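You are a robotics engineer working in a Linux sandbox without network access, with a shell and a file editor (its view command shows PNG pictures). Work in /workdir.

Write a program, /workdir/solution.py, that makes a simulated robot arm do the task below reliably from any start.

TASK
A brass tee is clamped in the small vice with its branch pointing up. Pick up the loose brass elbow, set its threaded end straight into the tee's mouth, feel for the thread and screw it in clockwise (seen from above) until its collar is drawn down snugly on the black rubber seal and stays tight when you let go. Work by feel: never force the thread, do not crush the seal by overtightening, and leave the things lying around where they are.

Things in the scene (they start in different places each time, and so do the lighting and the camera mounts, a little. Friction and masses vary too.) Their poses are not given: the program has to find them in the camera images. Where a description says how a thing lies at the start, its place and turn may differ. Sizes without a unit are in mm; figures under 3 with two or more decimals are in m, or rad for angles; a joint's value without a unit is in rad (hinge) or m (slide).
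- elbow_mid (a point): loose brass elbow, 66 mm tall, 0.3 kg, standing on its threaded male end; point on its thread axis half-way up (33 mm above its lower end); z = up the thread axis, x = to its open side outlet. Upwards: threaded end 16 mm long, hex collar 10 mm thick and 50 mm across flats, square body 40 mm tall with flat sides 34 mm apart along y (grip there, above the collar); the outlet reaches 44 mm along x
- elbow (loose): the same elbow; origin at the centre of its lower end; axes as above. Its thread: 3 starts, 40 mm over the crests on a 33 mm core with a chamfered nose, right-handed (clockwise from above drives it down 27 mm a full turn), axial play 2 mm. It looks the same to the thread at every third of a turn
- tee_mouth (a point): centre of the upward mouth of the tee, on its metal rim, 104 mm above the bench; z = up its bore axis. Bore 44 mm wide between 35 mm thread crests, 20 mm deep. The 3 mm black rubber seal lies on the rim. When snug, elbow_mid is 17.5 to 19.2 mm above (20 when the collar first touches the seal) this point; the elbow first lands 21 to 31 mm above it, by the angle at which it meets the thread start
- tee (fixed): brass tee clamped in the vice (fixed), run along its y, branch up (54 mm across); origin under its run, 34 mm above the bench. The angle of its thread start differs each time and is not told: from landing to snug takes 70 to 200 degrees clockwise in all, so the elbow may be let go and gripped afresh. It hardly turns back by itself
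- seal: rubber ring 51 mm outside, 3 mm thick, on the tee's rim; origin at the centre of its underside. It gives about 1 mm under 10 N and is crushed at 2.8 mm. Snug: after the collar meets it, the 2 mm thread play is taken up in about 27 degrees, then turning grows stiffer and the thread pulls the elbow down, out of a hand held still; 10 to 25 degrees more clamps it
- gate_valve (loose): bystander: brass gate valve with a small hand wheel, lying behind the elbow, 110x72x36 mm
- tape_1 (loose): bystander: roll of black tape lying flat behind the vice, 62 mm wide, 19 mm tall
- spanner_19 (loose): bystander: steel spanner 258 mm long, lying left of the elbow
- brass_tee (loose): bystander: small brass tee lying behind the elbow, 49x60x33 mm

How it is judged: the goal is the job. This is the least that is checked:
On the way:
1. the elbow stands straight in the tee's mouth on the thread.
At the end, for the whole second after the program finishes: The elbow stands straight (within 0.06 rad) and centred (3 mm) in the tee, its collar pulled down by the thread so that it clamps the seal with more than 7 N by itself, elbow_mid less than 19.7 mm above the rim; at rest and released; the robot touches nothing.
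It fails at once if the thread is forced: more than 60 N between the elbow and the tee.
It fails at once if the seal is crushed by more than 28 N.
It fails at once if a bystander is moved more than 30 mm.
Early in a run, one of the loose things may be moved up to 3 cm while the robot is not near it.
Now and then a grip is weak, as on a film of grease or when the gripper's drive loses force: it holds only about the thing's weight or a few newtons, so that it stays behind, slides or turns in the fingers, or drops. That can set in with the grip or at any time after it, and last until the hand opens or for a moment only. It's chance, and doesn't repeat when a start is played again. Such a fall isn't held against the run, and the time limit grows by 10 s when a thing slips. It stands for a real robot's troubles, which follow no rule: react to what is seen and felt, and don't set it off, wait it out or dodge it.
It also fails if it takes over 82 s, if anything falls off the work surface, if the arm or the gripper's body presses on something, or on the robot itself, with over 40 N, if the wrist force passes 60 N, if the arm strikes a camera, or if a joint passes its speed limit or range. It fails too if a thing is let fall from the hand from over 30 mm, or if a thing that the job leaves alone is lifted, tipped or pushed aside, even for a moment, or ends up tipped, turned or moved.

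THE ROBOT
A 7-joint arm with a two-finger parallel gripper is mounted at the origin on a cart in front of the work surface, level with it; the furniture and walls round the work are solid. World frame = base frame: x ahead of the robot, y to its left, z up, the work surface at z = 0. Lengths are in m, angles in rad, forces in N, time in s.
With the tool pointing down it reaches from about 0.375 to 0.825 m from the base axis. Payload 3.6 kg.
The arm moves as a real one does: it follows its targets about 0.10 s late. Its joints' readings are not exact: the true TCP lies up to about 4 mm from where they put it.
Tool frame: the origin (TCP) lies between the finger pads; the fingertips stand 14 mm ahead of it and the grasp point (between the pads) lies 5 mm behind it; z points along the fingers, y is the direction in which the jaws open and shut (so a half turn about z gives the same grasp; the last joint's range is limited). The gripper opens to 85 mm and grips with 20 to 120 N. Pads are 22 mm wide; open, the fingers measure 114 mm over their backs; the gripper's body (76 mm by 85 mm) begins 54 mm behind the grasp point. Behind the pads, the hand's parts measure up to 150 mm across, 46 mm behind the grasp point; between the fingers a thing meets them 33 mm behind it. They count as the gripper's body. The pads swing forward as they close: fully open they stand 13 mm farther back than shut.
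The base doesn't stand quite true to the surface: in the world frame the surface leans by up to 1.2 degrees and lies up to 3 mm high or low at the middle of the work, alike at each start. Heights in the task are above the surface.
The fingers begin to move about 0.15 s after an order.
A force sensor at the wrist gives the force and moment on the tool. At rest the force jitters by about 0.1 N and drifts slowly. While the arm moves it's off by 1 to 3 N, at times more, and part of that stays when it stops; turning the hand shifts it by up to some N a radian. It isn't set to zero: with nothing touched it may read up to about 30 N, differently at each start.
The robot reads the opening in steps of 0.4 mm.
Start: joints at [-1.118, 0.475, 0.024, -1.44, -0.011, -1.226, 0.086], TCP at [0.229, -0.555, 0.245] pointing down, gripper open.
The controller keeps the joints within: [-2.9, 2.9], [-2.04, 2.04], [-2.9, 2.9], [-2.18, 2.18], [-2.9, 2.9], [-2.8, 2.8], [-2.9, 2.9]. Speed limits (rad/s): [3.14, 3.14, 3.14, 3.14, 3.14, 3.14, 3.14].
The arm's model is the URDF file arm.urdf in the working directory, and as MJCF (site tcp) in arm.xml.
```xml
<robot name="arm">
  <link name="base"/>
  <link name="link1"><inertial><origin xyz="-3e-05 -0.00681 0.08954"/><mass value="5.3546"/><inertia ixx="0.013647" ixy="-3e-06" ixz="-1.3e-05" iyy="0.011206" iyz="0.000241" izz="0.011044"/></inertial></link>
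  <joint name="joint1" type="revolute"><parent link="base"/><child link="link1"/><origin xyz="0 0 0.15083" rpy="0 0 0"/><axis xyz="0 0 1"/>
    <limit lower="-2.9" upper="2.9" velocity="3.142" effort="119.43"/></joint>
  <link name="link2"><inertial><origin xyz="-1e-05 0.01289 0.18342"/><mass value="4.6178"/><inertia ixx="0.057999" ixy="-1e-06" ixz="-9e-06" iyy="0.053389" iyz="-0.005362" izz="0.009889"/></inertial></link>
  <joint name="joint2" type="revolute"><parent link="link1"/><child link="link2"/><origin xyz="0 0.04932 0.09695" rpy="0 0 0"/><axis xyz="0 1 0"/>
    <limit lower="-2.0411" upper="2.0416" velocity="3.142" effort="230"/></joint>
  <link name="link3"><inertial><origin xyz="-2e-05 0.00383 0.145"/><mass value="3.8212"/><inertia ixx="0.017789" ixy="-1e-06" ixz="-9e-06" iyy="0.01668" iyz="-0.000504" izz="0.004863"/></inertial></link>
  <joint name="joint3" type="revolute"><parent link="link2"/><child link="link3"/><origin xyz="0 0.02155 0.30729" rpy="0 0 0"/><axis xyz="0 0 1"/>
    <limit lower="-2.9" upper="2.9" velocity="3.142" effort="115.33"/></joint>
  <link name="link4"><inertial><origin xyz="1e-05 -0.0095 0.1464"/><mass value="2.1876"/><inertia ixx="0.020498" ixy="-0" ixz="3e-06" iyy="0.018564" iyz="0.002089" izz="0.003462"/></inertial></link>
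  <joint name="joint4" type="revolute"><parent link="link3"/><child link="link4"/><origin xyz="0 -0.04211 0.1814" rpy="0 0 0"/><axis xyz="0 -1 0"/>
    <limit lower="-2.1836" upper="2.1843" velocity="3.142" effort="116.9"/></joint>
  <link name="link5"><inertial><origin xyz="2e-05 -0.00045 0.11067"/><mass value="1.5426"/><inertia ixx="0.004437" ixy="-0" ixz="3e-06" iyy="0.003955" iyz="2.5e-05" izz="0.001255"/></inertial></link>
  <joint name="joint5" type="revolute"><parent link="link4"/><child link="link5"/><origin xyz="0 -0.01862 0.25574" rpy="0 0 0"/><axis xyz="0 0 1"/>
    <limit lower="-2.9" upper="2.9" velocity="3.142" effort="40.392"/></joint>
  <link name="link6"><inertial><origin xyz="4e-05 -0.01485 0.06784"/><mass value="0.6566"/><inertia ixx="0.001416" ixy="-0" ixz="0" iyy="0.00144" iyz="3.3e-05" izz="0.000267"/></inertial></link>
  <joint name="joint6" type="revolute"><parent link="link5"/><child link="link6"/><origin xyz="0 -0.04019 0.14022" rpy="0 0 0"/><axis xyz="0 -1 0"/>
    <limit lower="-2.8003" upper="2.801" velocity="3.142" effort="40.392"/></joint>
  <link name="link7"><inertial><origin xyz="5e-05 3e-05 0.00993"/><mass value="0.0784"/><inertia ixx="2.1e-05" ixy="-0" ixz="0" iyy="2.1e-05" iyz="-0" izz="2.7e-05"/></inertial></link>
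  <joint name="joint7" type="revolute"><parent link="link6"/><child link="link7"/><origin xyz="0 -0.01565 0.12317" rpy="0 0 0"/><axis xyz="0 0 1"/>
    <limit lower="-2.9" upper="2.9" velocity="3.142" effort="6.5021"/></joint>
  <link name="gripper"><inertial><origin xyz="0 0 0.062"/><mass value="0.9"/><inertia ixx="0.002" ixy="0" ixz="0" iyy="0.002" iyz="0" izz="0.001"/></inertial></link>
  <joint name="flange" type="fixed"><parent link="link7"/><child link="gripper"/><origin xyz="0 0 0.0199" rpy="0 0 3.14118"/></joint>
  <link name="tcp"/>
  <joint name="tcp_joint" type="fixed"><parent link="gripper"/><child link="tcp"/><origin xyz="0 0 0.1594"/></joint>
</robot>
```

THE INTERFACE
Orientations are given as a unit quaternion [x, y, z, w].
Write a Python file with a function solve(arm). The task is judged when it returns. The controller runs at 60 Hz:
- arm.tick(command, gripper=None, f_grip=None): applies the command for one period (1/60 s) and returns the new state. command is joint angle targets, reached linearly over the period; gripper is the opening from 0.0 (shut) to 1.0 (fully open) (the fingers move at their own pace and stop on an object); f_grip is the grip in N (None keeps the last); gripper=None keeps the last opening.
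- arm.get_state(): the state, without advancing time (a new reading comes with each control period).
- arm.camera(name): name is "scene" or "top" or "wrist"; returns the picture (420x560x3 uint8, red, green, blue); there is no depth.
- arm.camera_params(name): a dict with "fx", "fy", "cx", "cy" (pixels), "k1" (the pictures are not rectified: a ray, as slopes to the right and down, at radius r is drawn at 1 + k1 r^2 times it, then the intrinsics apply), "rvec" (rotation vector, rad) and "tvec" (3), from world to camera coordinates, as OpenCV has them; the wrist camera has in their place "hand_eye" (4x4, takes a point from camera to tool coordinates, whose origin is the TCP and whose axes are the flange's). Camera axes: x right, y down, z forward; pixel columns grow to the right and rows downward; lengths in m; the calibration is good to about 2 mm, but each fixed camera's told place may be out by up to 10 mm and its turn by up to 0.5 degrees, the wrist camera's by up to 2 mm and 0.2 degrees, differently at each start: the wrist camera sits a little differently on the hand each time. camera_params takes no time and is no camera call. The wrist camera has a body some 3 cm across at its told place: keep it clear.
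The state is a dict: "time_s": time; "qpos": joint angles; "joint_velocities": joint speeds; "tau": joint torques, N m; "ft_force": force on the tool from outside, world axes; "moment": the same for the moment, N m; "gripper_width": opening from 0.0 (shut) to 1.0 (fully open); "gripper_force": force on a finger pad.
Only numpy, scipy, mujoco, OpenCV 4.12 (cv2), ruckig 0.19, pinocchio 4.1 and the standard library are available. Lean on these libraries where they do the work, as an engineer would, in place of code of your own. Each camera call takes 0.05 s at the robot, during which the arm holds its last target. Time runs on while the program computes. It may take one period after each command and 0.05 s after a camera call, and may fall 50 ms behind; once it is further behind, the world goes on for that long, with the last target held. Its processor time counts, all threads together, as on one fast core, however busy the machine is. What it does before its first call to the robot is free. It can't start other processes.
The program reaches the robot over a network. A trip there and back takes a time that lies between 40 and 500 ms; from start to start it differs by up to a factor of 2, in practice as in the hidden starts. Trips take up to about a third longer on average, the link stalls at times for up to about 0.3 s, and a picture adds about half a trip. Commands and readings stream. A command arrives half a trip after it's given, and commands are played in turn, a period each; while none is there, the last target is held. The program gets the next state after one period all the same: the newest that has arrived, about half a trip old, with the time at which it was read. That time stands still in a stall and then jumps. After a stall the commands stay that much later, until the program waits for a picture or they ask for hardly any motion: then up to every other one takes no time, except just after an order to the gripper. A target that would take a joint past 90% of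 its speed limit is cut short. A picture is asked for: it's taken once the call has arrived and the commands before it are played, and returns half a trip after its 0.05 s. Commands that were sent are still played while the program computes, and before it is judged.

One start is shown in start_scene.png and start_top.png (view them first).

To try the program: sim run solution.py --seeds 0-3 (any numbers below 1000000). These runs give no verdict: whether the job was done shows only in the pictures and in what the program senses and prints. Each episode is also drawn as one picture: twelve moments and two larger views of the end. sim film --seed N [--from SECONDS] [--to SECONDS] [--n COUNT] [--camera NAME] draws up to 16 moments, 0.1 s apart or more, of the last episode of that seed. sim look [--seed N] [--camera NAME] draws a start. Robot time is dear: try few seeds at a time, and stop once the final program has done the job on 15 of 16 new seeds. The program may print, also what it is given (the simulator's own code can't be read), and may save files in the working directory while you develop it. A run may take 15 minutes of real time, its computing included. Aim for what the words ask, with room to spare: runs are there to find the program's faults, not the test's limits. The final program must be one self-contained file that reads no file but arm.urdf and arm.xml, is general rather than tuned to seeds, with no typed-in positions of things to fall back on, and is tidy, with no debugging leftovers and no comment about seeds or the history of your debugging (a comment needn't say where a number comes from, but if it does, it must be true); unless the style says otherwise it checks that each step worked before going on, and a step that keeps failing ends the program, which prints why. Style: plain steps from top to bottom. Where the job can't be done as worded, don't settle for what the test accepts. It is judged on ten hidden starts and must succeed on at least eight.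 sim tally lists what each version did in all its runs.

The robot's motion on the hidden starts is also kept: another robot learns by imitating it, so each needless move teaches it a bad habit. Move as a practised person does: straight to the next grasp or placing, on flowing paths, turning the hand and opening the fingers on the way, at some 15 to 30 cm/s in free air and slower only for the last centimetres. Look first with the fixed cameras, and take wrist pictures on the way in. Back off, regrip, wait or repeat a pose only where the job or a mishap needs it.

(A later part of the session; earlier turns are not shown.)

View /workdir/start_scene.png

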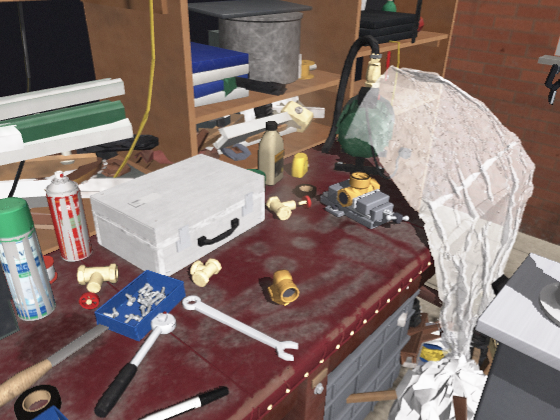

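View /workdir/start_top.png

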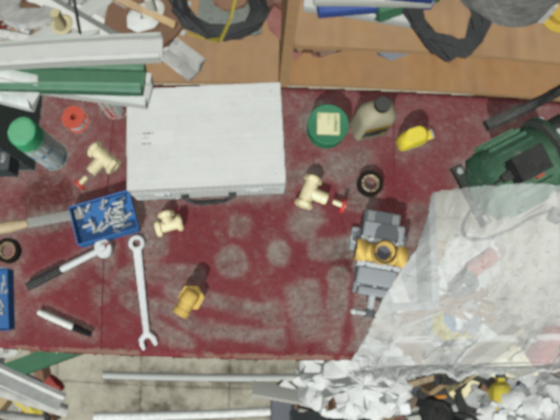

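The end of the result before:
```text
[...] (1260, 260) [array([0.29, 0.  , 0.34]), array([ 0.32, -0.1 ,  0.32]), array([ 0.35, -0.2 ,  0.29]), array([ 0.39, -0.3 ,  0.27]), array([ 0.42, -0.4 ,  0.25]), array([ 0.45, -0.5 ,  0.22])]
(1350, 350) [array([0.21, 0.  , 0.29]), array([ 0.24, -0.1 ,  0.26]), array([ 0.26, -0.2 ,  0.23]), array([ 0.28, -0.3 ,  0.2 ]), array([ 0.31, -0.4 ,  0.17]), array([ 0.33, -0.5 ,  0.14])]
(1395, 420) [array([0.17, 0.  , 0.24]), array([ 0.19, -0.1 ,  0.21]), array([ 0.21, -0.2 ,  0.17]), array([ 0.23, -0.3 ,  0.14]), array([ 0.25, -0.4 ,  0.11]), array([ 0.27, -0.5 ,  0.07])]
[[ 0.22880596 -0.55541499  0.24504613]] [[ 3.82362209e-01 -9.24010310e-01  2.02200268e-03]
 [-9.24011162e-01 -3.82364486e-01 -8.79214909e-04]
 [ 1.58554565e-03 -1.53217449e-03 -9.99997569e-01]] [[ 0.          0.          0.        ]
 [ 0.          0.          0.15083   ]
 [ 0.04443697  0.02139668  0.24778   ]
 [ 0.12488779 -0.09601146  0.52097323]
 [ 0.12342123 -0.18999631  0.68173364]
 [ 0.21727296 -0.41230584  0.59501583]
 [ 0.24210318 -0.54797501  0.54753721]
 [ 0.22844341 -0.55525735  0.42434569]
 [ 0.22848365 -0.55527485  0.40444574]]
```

```bash
cd /workdir; cat > dev/m3.py <<'E'
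import cv2,numpy as np,glob,pickle
ims=[cv2.imread(f"pics/look_{i}.png") for i in range(3,27)]
def brass(b):
    h=cv2.cvtColor(b,cv2.COLOR_BGR2HSV)
    o=b//3
    m=(h[...,0]>=13)&(h[...,0]<=28)&(h[...,1]>=125)&(h[...,2]>70)
    o[m]=(0,255,255)
    return o
t=[brass(i)[100:400,60:480] for i in ims[0::2]]
cv2.imwrite("dev/tops.png",np.vstack([np.hstack(t[i:i+4]) for i in (0,4,8)]))
t=[brass(i)[100:400,100:520] for i in ims[1::2]]
cv2.imwrite("dev/scenes.png",np.vstack([np.hstack(t[i:i+4]) for i in (0,4,8)]))
E
python dev/m3.py
```

View /workdir/dev/tops.png

View /workdir/dev/scenes.png

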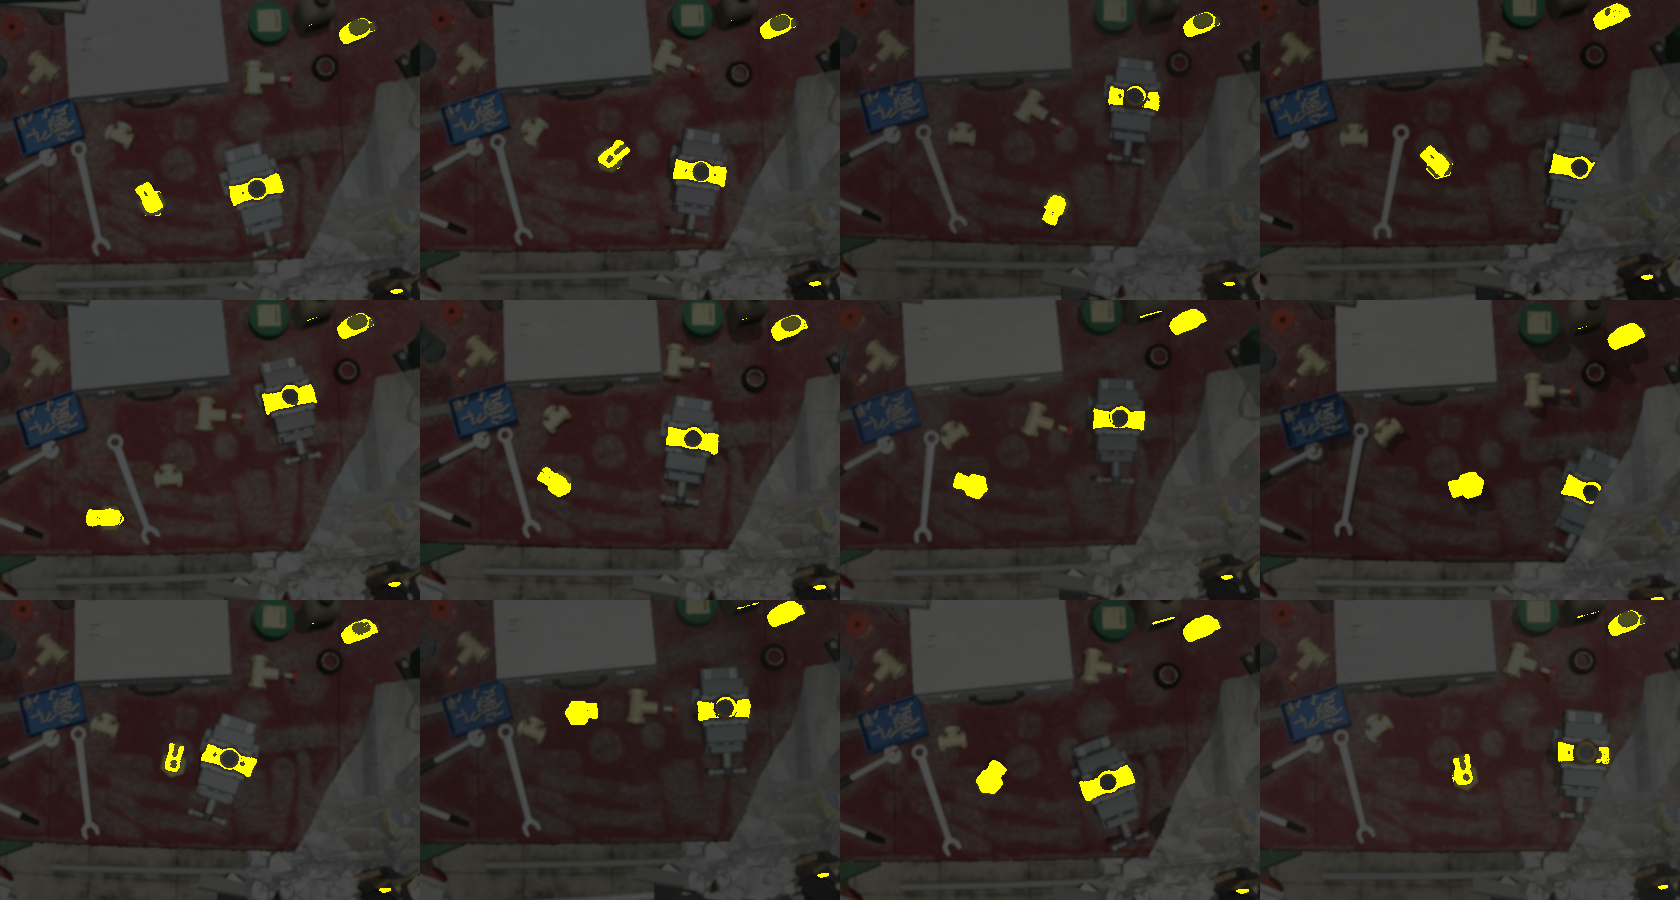

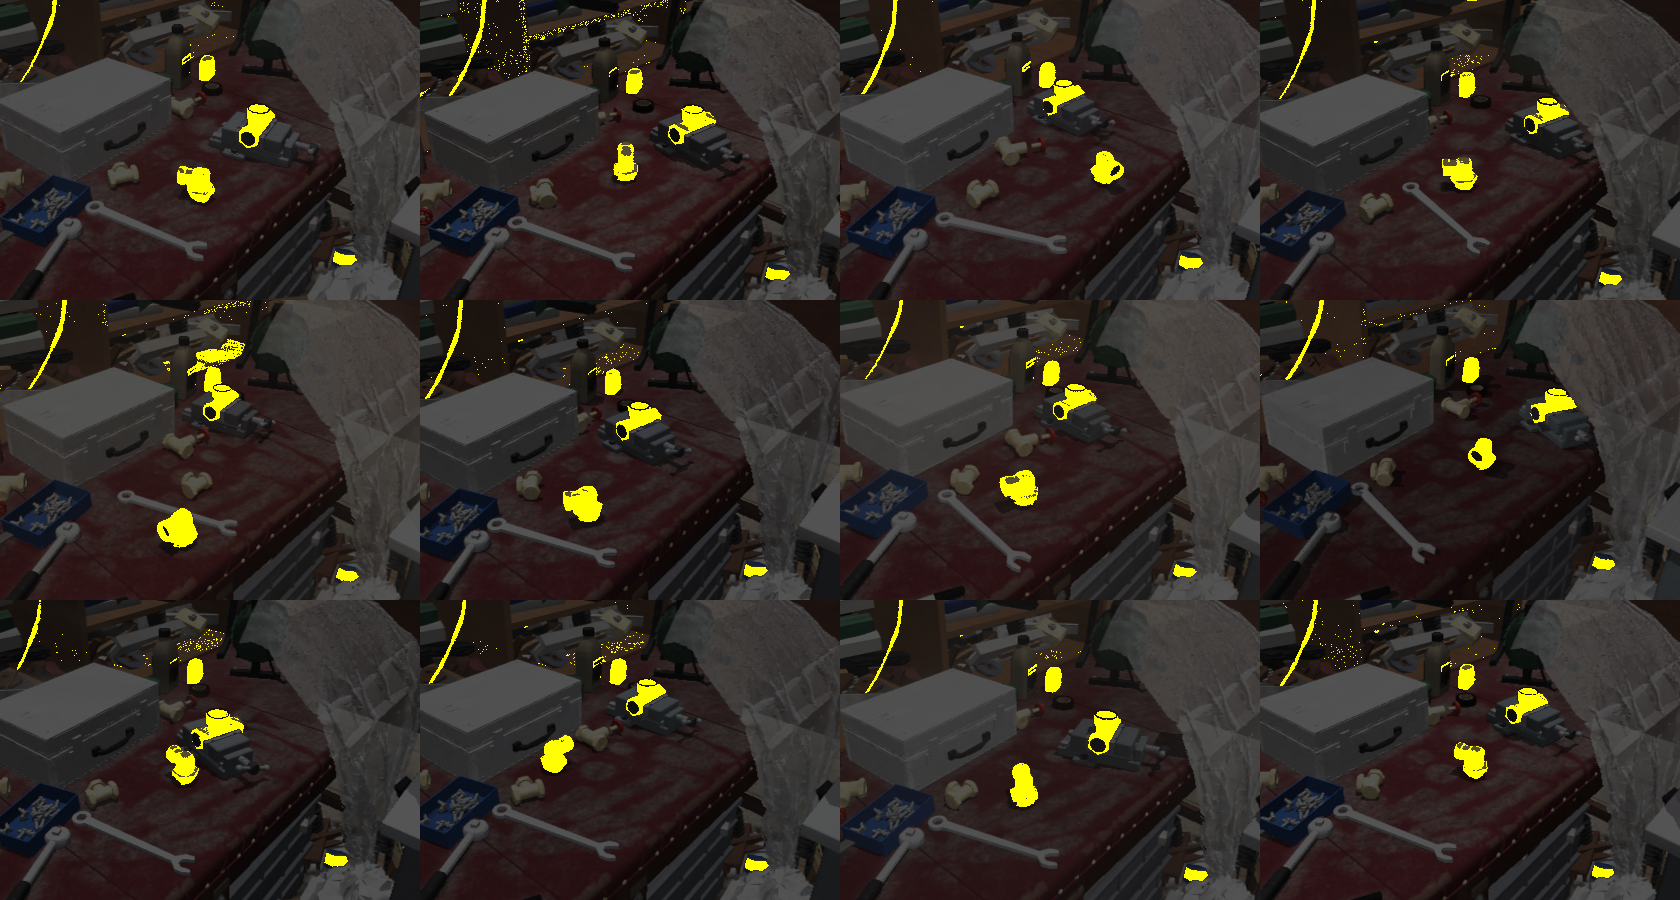

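```bash
cd /workdir; cat > dev/probe1.py <<'E'
import numpy as np, pickle, time, os, cv2, mujoco
from scipy.spatial.transform import Rotation as Rot
M=mujoco.MjModel.from_xml_path("/workdir/arm.xml");D=mujoco.MjData(M)
def fk(q):
    D.qpos[:]=q;mujoco.mj_kinematics(M,D);return D.site_xpos[0].copy(),D.site_xmat[0].reshape(3,3).copy()
def down(yaw):
    c,s=np.cos(yaw),np.sin(yaw);return np.array([[c,s,0],[s,-c,0],[0,0,-1.]])
def ik(p,R,q):
    q=q.copy();J=np.zeros((6,7));free=[0,1,3,4,5,6]
    for i in range(20):
        p0,R0=fk(q);e=np.r_[p-p0,cv2.Rodrigues(R@R0.T)[0].ravel()]
        if np.abs(e).max()<1e-6:break
        mujoco.mj_comPos(M,D);mujoco.mj_jacSite(M,D,J[:3],J[3:],0)
        q[free]+=np.linalg.solve(J[:,free],e)
    return q
def solve(arm):
    log=[];pics=[]
    s=arm.get_state();q=np.array(s["qpos"]);p,R=fk(q);yaw=np.arctan2(R[1,0],R[0,0])
    top=arm.camera("top");P=arm.camera_params("top");sc=arm.camera("scene")
    h=cv2.cvtColor(top,cv2.COLOR_RGB2HSV);m=cv2.inRange(h,(13,115,70),(33,255,255))
    m=cv2.morphologyEx(m,cv2.MORPH_CLOSE,np.ones((5,5)))
    n,lab,st,cen=cv2.connectedComponentsWithStats(m)
    K=np.array([[P["fx"],0,P["cx"]],[0,P["fy"],P["cy"]],[0,0,1]]);Rc=cv2.Rodrigues(P["rvec"])[0];o=-Rc.T@P["tvec"]
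    def back(u,z):
        v=Rc.T@np.r_[cv2.undistortPoints(np.array([[u]],float),K,np.array([P["k1"],0,0,0])).ravel(),1];return o+v*(z-o[2])/v[2]
    c=[(back(cen[i],.06),i) for i in range(1,n) if st[i,4]>200]
    c=sorted([a for a in c if .33<a[0][0]<.72],key=lambda a:a[0][1]);print(c)
    tee,el=c[0][0],c[-1][0]
    def tick(g=None):
        s=arm.tick(q,g);log.append((q.copy(),s))
    def go(pts,y1,T):
        nonlocal q,p,yaw
        from scipy.interpolate import BPoly
        B=BPoly(np.array([p]+pts)[:,None,:],[0,1]);y0=yaw
        for u in np.linspace(0,1,int(T*60))[1:]:
            u=u**3*(10-15*u+6*u*u);p=B(u);yaw=y0+(y1-y0)*u;q=ik(p,down(yaw),q);tick()
    def pic():
        for i in range(24):tick()
        im=arm.camera("wrist");pics.append((im,arm.get_state()))
    go([np.array([.25,-.55,.5]),np.array([.45,-.3,.5]),np.r_[tee[:2],.5],np.r_[tee[:2],.19]],0,4.5);pic();print(q)
    go([np.r_[tee[:2],.19]],1.5,1.5);pic()
    go([np.r_[tee[:2],.19]],-1.8,4);pic();print(q)
    go([np.r_[el[:2],.2],np.r_[el[:2],.16]],-1.,2);pic()
    go([np.r_[el[:2],.11]],-1.,1);pic()
    go([np.r_[el[:2],.11]],1.,1.5);pic()
    pickle.dump(dict(log=log,pics=pics,wp=arm.camera_params("wrist"),top=top,top_p=P,scene=sc,scene_p=arm.camera_params("scene")),open(f"/workdir/data/p1_{int(el[1]*1000)}.pkl","wb"))
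E
sim run dev/probe1.py --seeds 4-5; ls data
cat > dev/m4.py <<'E'
import cv2,numpy as np,glob,pickle
for k,f in enumerate(sorted(glob.glob("data/p1*"))):
    d=pickle.load(open(f,"rb"));t=[p[0][...,::-1] for p in d["pics"]]
    cv2.imwrite(f"dev/w{k}.png",np.vstack([np.hstack(t[:3]),np.hstack(t[3:])]))
E
python dev/m4.py
```

View /workdir/dev/w0.png

View /workdir/dev/w1.png

```text
seed 4: ran (19.55 s, 0.54 s of it while the program computed)
  peaks (forces smoothed over 0.04 s; joint_speed as a share of its limit): {'wrist_N': 1.2, 'joint_speed': 0.81}
  printed:
    [(array([0.4698688 , 0.12950499, 0.06      ]), 20), (array([0.45579752, 0.35141572, 0.06      ]), 22)]
    [ 0.34188377  0.31856187  0.02653612 -1.83814467 -0.00997301 -0.98501375
      0.37301652]
    [ 0.34188378  0.31856261  0.02653612 -1.8381455  -0.00997304 -0.98501217
      2.17300936]
seed 5: ran (19.27 s, 0.06 s of it while the program computed)
  peaks (forces smoothed over 0.04 s; joint_speed as a share of its limit): {'wrist_N': 0.99, 'joint_speed': 0.81}
  printed:
    [(array([0.4914802 , 0.07733837, 0.06      ]), 18), (array([0.53094289, 0.2626713 , 0.06      ]), 17)]
    [ 0.22738992  0.3365124   0.02653565 -1.81158952 -0.01045468 -0.99362545
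      0.25856012]
    [ 0.22738992  0.33651313  0.02653565 -1.81159035 -0.01045472 -0.9936239
      2.05855296]
seed 4 drawn, picture: /workdir/pics/film_6_4.png
seed 5 drawn, picture: /workdir/pics/film_6_5.png
2 run
p0_1799216000473_983.pkl
p0_1799216001228_986.pkl
p0_1799216001339_985.pkl
p0_1799216001348_982.pkl
p1_262.pkl
p1_351.pkl
```

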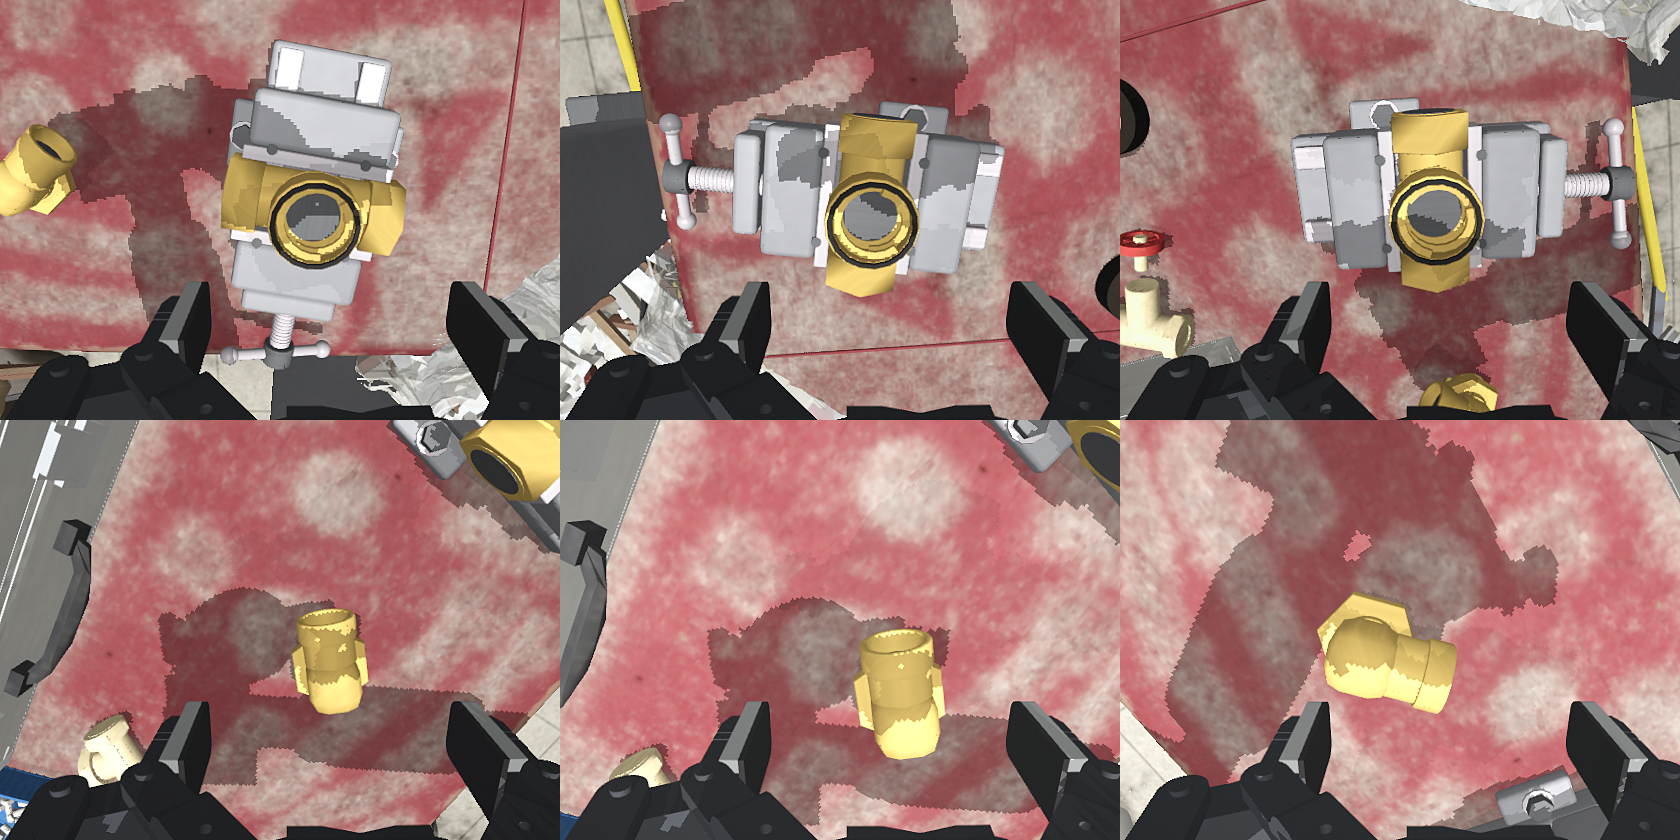

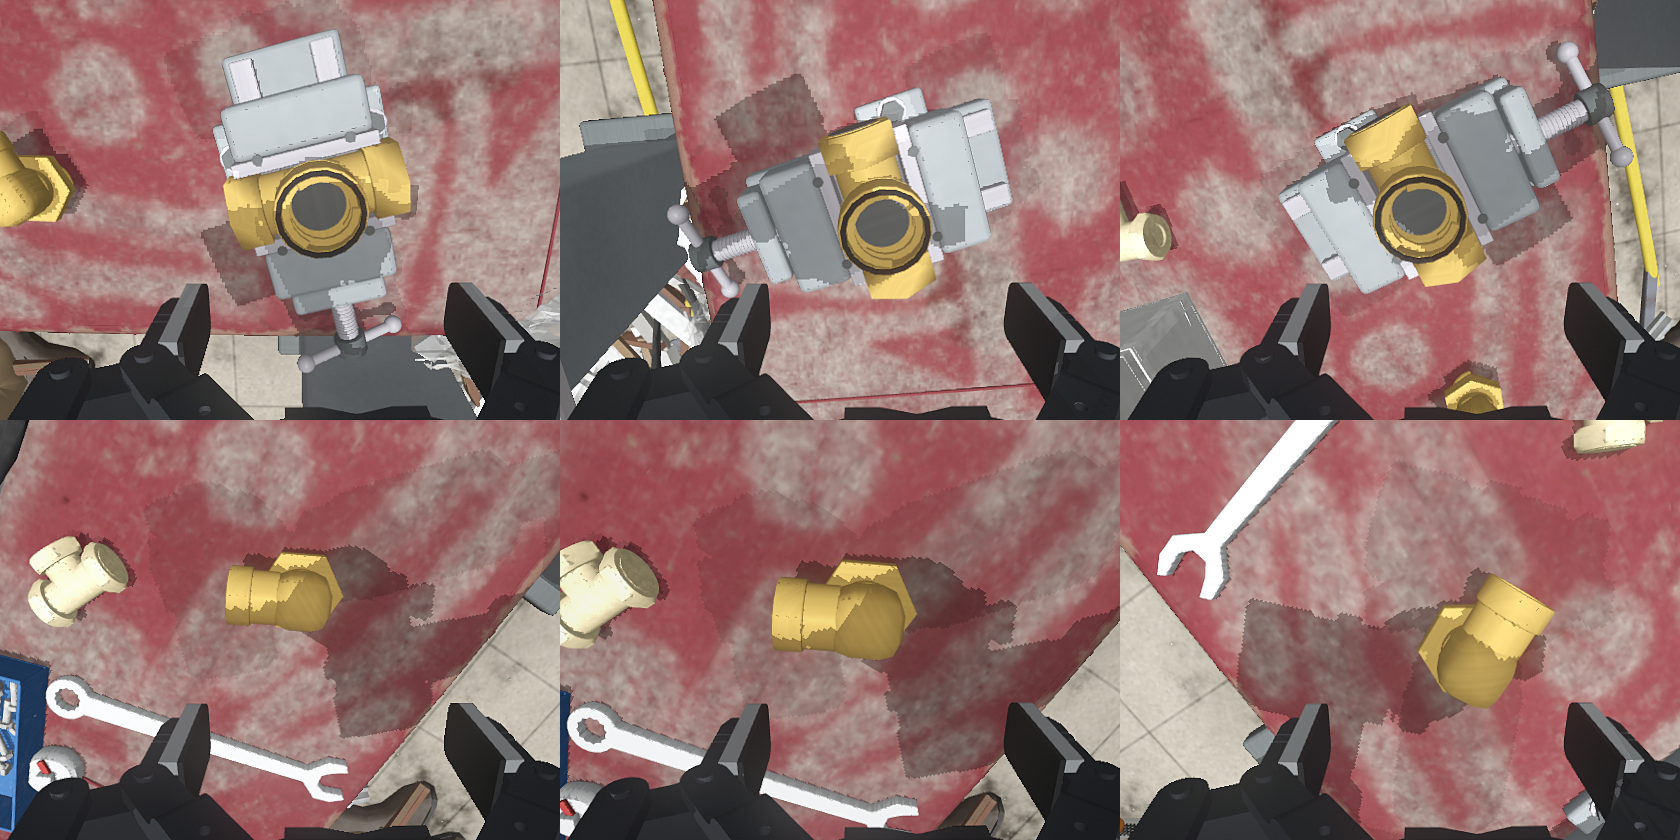

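```bash
cd /workdir; cat > dev/plot.py <<'E'
import cv2,numpy as np
def plot(fn,t,panels,W=1500,H=170):
    out=[]
    for name,Y in panels:
        Y=np.asarray(Y,float).reshape(len(t),-1);im=np.full((H,W,3),255,np.uint8)
        lo,hi=np.nanmin(Y),np.nanmax(Y);hi+=1e-9
        X=(60+(t-t[0])/(t[-1]-t[0])*(W-70))
        for v in np.linspace(lo,hi,5):
            y=int(H-12-(v-lo)/(hi-lo)*(H-28));cv2.line(im,(60,y),(W,y),(225,)*3);cv2.putText(im,f"{v:.4g}",(0,y+4),0,.38,(0,0,0))
        for s in np.arange(np.ceil(t[0]),t[-1]):
            x=int(60+(s-t[0])/(t[-1]-t[0])*(W-70));cv2.line(im,(x,0),(x,H),(225,)*3);cv2.putText(im,f"{s:.0f}",(x,H-1),0,.35,(0,0,0))
        for k in range(Y.shape[1]):
            cv2.polylines(im,[np.c_[X,H-12-(Y[:,k]-lo)/(hi-lo)*(H-28)].astype(np.int32)],False,[(0,0,220),(0,160,0),(220,0,0),(0,0,0),(200,0,200),(0,180,180),(150,150,0)][k%7],1,cv2.LINE_AA)
        cv2.putText(im,name,(70,12),0,.45,(0,0,0));out.append(im)
    cv2.imwrite(fn,np.vstack(out))
E
cat > dev/m4.py <<'E'
import cv2,numpy as np,glob,pickle,sys
sys.path.insert(0,"dev")
from plot import plot
from probe1 import fk
T=[]
for k,f in enumerate(sorted(glob.glob("data/p1*"))):
    d=pickle.load(open(f,"rb"));t=[p[0][...,::-1] for p in d["pics"]]
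    cs=[[(315,220),(340,270),(270,232)],[(320,212),(285,190),(365,220)]][k]
    T.append(np.hstack([cv2.resize(t[i][c[1]-85:c[1]+85,c[0]-85:c[0]+85],None,fx=3.2,fy=3.2,interpolation=cv2.INTER_CUBIC) for i,c in zip((0,4,5),cs)]))
    L=d["log"];ts=np.array([s["time_s"] for q,s in L]);F=np.array([s["ft_force"] for q,s in L]);Mo=np.array([s["moment"] for q,s in L])
    Q=np.array([s["qpos"] for q,s in L]);C=np.array([q for q,s in L])
    plot(f"dev/f{k}.png",ts,[("F",F-F[0]),("M",Mo-Mo[0]),("q",Q),("p err",[1000*(fk(a)[0]-fk(b)[0]) for a,b in zip(Q,C)]),("tau7",[s["tau"][6] for q,s in L]),("dt",np.r_[0,np.diff(ts)])])
    for i in(300,410,670,-1):print(1000*(fk(Q[i])[0]-fk(C[i])[0]),Q[i]-C[i])
cv2.imwrite("dev/z.png",np.vstack(T))
cv2.imwrite("dev/f.png",np.vstack([cv2.imread("dev/f0.png"),cv2.imread("dev/f1.png")[:340]]))
E
python dev/m4.py
```

View /workdir/dev/z.png

View /workdir/dev/f.png

```text
[0.05877841 0.05054682 0.0064943 ] [-2.76719224e-04 -1.64682791e-05  4.06386326e-04  2.35330916e-05
 -1.01699117e-04  6.83212850e-05  9.45698919e-03]
[0.03916786 0.04155353 0.01247459] [ 4.81002194e-05 -2.43097241e-07  6.76747203e-05  2.97644167e-05
 -1.03472887e-04  6.49707221e-05 -9.08205411e-04]
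[ 0.03828242 -0.10495242  0.02107365] [ 1.48986624e-05 -1.18874818e-05 -1.91033274e-04  1.10012041e-05
 -1.02724036e-04  7.26813034e-05  4.22665088e-04]
[ 0.02342624 -0.02772258  0.0650527 ] [ 5.68838053e-05 -9.55674868e-05 -1.15923073e-04  3.19958155e-06
 -1.48499944e-05 -2.40011089e-06  7.24085137e-05]
[0.03621028 0.04417856 0.0093961 ] [-3.28205017e-04 -1.85031435e-05  4.35786688e-04  3.37911067e-05
 -8.05976130e-05 -1.72876313e-05  9.22623184e-03]
[0.00241804 0.04779236 0.01218356] [ 9.06170898e-05 -5.37222655e-06  4.38238644e-05  2.16405917e-05
 -8.34966716e-05 -1.37201213e-05 -1.04436539e-03]
[ 0.0211806  -0.0959379   0.02039301] [ 4.87407581e-05 -1.25808463e-05 -2.09444144e-04  1.04382459e-05
 -8.26567504e-05 -7.03972119e-06  4.16836532e-04]
[ 0.04624049 -0.02825513  0.06677896] [ 4.41210407e-05 -9.79305800e-05 -1.32067321e-04  7.56226891e-06
 -1.52338784e-05  2.71957173e-05  6.29562742e-05]
```

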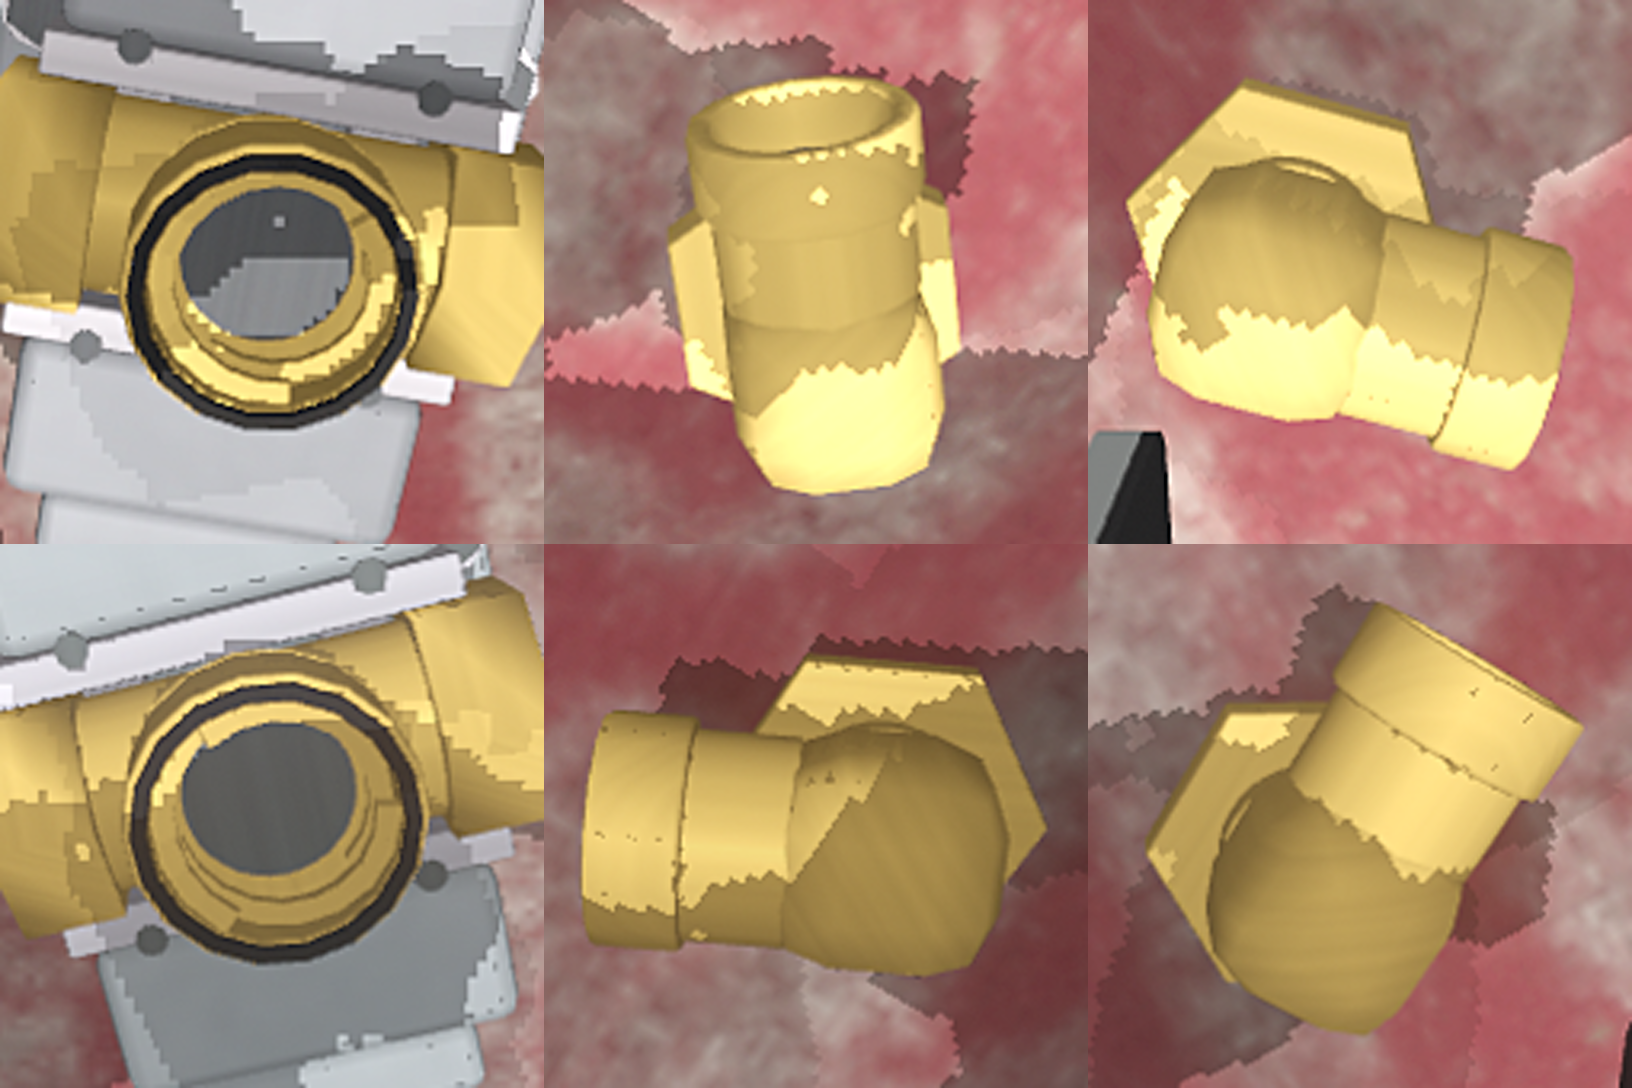

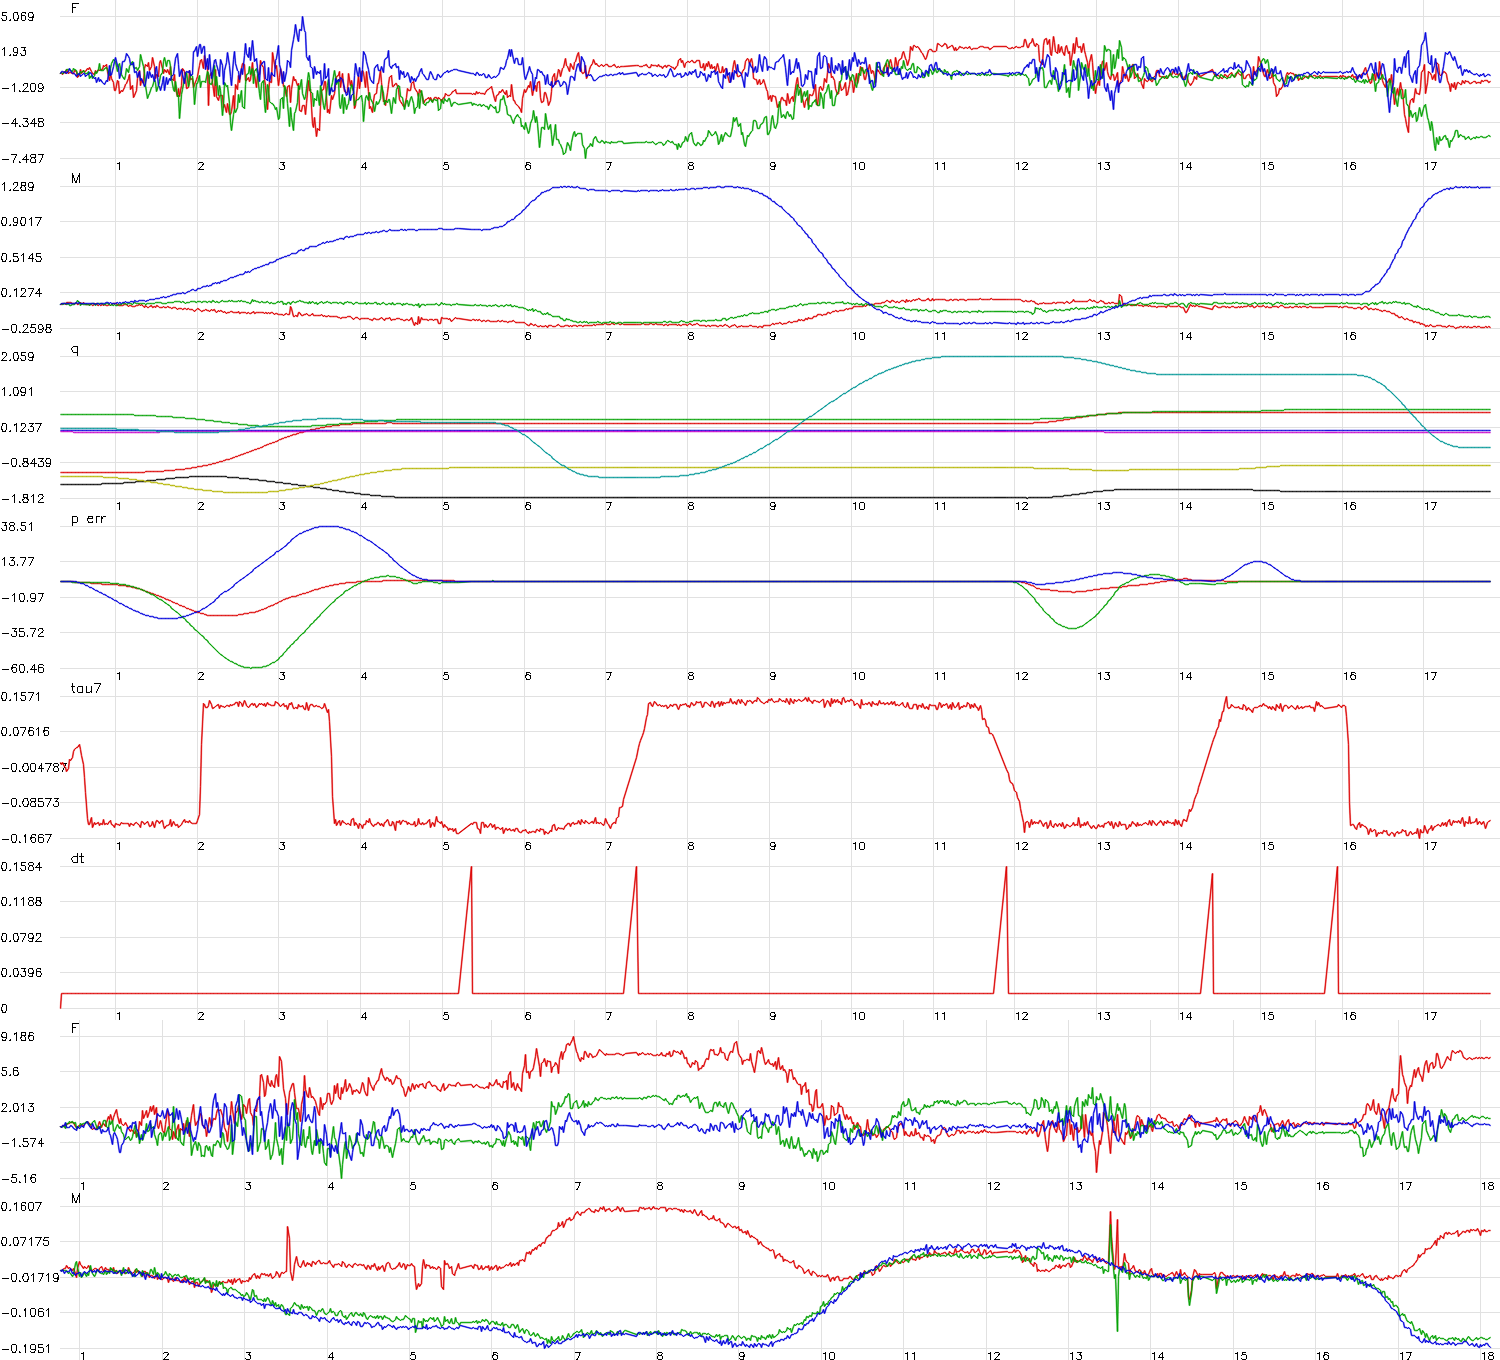

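```bash
cd /workdir; cat > dev/m5.py <<'E'
import cv2,numpy as np,glob,pickle,sys
sys.path.insert(0,"dev")
from probe1 import fk
from scipy.optimize import least_squares
from scipy.spatial.transform import Rotation as Rot
np.set_printoptions(precision=3,suppress=True,linewidth=150)
DS=[pickle.load(open(f,"rb")) for f in sorted(glob.glob("data/p1*"))]
for d in DS:
    L=d["log"];Y=np.array([np.r_[s["ft_force"],s["moment"]] for q,s in L]);Rs=np.array([fk(s["qpos"])[1] for q,s in L])
    A=np.c_[np.ones(len(L)),Rs[:,0,0],Rs[:,1,0]];c=np.linalg.lstsq(A,Y,rcond=None)[0];print(c,(Y-A@c).std(0))
    r=Y-A@c;print(np.array([r[i-10:i].mean(0) for i in(293,406,669,812,895,1008)]))
def contour(im,p):
    f=im.astype(np.float32);y=f[...,1]*.85-f[...,2]-15
    y=cv2.resize(y,None,fx=3,fy=3,interpolation=cv2.INTER_LINEAR)
    cs=cv2.findContours((y>8).astype(np.uint8),cv2.RETR_EXTERNAL,cv2.CHAIN_APPROX_NONE)[0]
    cs=[c[:,0] for c in cs if len(c)>300];c=min(cs,key=lambda c:np.linalg.norm(c.mean(0)/3-(310,230)))
    u=(c[::4]+.5)/3-.5
    K=np.array([[p["fx"],0,p["cx"]],[0,p["fy"],p["cy"]],[0,0,1]])
    return cv2.undistortPoints(u[:,None].astype(float),K,np.array([p["k1"],0,0,0]))[:,0],u
a=np.linspace(0,2*np.pi,32,endpoint=False);h=np.arange(6)*np.pi/3
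ZS=[26,40,50,56,61,64,66]
def parts(s):
    zc,r1,r2,x1,x2,n,cx=s[:7];W=s[7:14];B=s[14:21]
    hexa=np.vstack([np.c_[28.87*np.cos(h),28.87*np.sin(h),[z]*6] for z in(16,26)])
    cyl=lambda r,xs:np.vstack([np.c_[[x]*32,r*np.cos(a),zc+r*np.sin(a)] for x in xs])
    k=(abs(np.cos(a))**n+abs(np.sin(a))**n)**(-1/n)
    body=np.vstack([np.c_[cx+w*k*np.cos(a),b*k*np.sin(a),[z]*32] for z,w,b in zip(ZS,W,B)])
    return [hexa,body,cyl(r1,(5,x2)),cyl(r2,(x1,x2))]
def sd(P,polys):
    out=[]
    for u in polys:
        H=u[cv2.convexHull((u*400).astype(np.float32),returnPoints=False)[:,0]];e=np.roll(H,-1,0)-H
        n=np.c_[e[:,1],-e[:,0]];n/=np.linalg.norm(n,axis=1)[:,None]+1e-15
        out.append((P@n.T-(n*H).sum(1)).max(1))
    return np.min(out,0)
V=[]
for k,d in enumerate(DS):
    for im,s in d["pics"][3:]:
        p,R=fk(s["qpos"]);T=np.eye(4);T[:3,:3]=R;T[:3,3]=p;V.append((k,T@d["wp"]["hand_eye"],*contour(im,d["wp"]),im))
s0=np.r_[49,15.5,17,32,44,2.5,0,[17,18,18,17,14,9,3],[17,17,17,16,13,9,3]]
def proj(x,v):
    k,T=v[:2];e=x[21+k*9:30+k*9];R=Rot.from_euler("xyz",[e[7]/100,e[8]/100,e[3]/50]).as_matrix();o=[]
    for P in parts(x[:21]):
        c=((P@R.T+e[:3])/1000-T[:3,3])@T[:3,:3]+e[4:7]/1000;o.append(c[:,:2]/c[:,2:])
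    return o
def res(x):
    return np.concatenate([413*sd(v[2],proj(x,v)) for v in V]+[(x[:21]-s0)*.7,x[25:30]*1,x[34:39]*1])
x=np.r_[s0,525,268,0,-.95*50,0,0,0,0,0,453,345,0,.5*50,0,0,0,0,0]
r=least_squares(res,x,loss="soft_l1",diff_step=None,max_nfev=80);x=r.x;print(x[:7],x[7:14],x[14:21],x[21:].reshape(2,9),np.sqrt(np.mean(r.fun**2)),sep="\n")
T=[]
for v in V:
    im=cv2.resize(v[4][...,::-1],None,fx=3,fy=3,interpolation=cv2.INTER_CUBIC);p=DS[0]["wp"]
    for u in proj(x,v):
        u=u*(1+p["k1"]*(u**2).sum(1))[:,None]*p["fx"]+(p["cx"],p["cy"]);cv2.polylines(im,[cv2.convexHull(np.round((u+.5)*3-.5).astype(np.int32))],True,(255,0,0))
    c=(v[3].mean(0)*3).astype(int);T.append(im[c[1]-250:c[1]+250,c[0]-250:c[0]+250])
cv2.imwrite("dev/z.png",np.vstack([np.hstack(T[:3]),np.hstack(T[3:])]))
E
python dev/m5.py
```

View /workdir/dev/z.png

```text
[[  4.116 -17.915  -3.019  -1.113  -0.249   0.091]
 [ -3.137   0.172   0.422  -0.076   0.127   0.285]
 [ -0.108  -3.07   -0.06   -0.125  -0.082   0.693]] [0.826 0.782 0.844 0.014 0.009 0.006]
[[ 0.085  0.257 -0.113  0.008 -0.     0.001]
 [-0.348 -0.028  0.027  0.007 -0.    -0.004]
 [ 0.163 -0.056  0.166  0.007 -0.004 -0.001]
 [-0.227  0.271  0.016  0.008 -0.001  0.002]
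 [ 0.049 -0.089 -0.15  -0.002  0.     0.001]
 [-0.249 -0.145 -0.261 -0.008 -0.009  0.005]]
[[-11.296   1.178  -4.474   0.025   0.342   0.044]
 [  0.907  -3.949   0.06   -0.08   -0.062  -0.089]
 [  3.892   0.885   0.053   0.067  -0.089  -0.097]] [0.783 0.829 0.881 0.014 0.009 0.004]
[[ 0.038  0.169 -0.027 -0.005 -0.005  0.001]
 [ 0.083 -0.029 -0.003  0.003  0.    -0.   ]
 [ 0.165 -0.017  0.006  0.005 -0.004  0.   ]
 [-0.056 -0.385  0.571 -0.007 -0.007  0.003]
 [-0.205 -0.04   0.263 -0.002  0.002  0.003]
 [-0.12  -0.02   0.096 -0.003  0.    -0.003]]
[46.229 16.303 18.16  30.872 43.985  3.647  0.291]
[17.    18.    18.505 17.363 15.626  9.     3.   ]
[17.    17.    17.462 16.001 14.468  9.     3.   ]
[[499.514 282.199  -3.491 -42.174   0.278  -1.177  -0.164  -0.847  -1.958]
 [471.241 336.363  -5.751  24.394  -0.302   0.176   0.141  -1.374   0.559]]
0.45111790316865713
/workdir/dev/m5.py:26: RuntimeWarning: overflow encountered in power
  k=(abs(np.cos(a))**n+abs(np.sin(a))**n)**(-1/n)
/workdir/dev/m5.py:26: RuntimeWarning: divide by zero encountered in power
  k=(abs(np.cos(a))**n+abs(np.sin(a))**n)**(-1/n)
/workdir/dev/m5.py:27: RuntimeWarning: invalid value encountered in multiply
  body=np.vstack([np.c_[cx+w*k*np.cos(a),b*k*np.sin(a),[z]*32] for z,w,b in zip(ZS,W,B)])
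/workdir/dev/m5.py:44: RuntimeWarning: invalid value encountered in matmul
  c=((P@R.T+e[:3])/1000-T[:3,3])@T[:3,:3]+e[4:7]/1000;o.append(c[:,:2]/c[:,2:])
```

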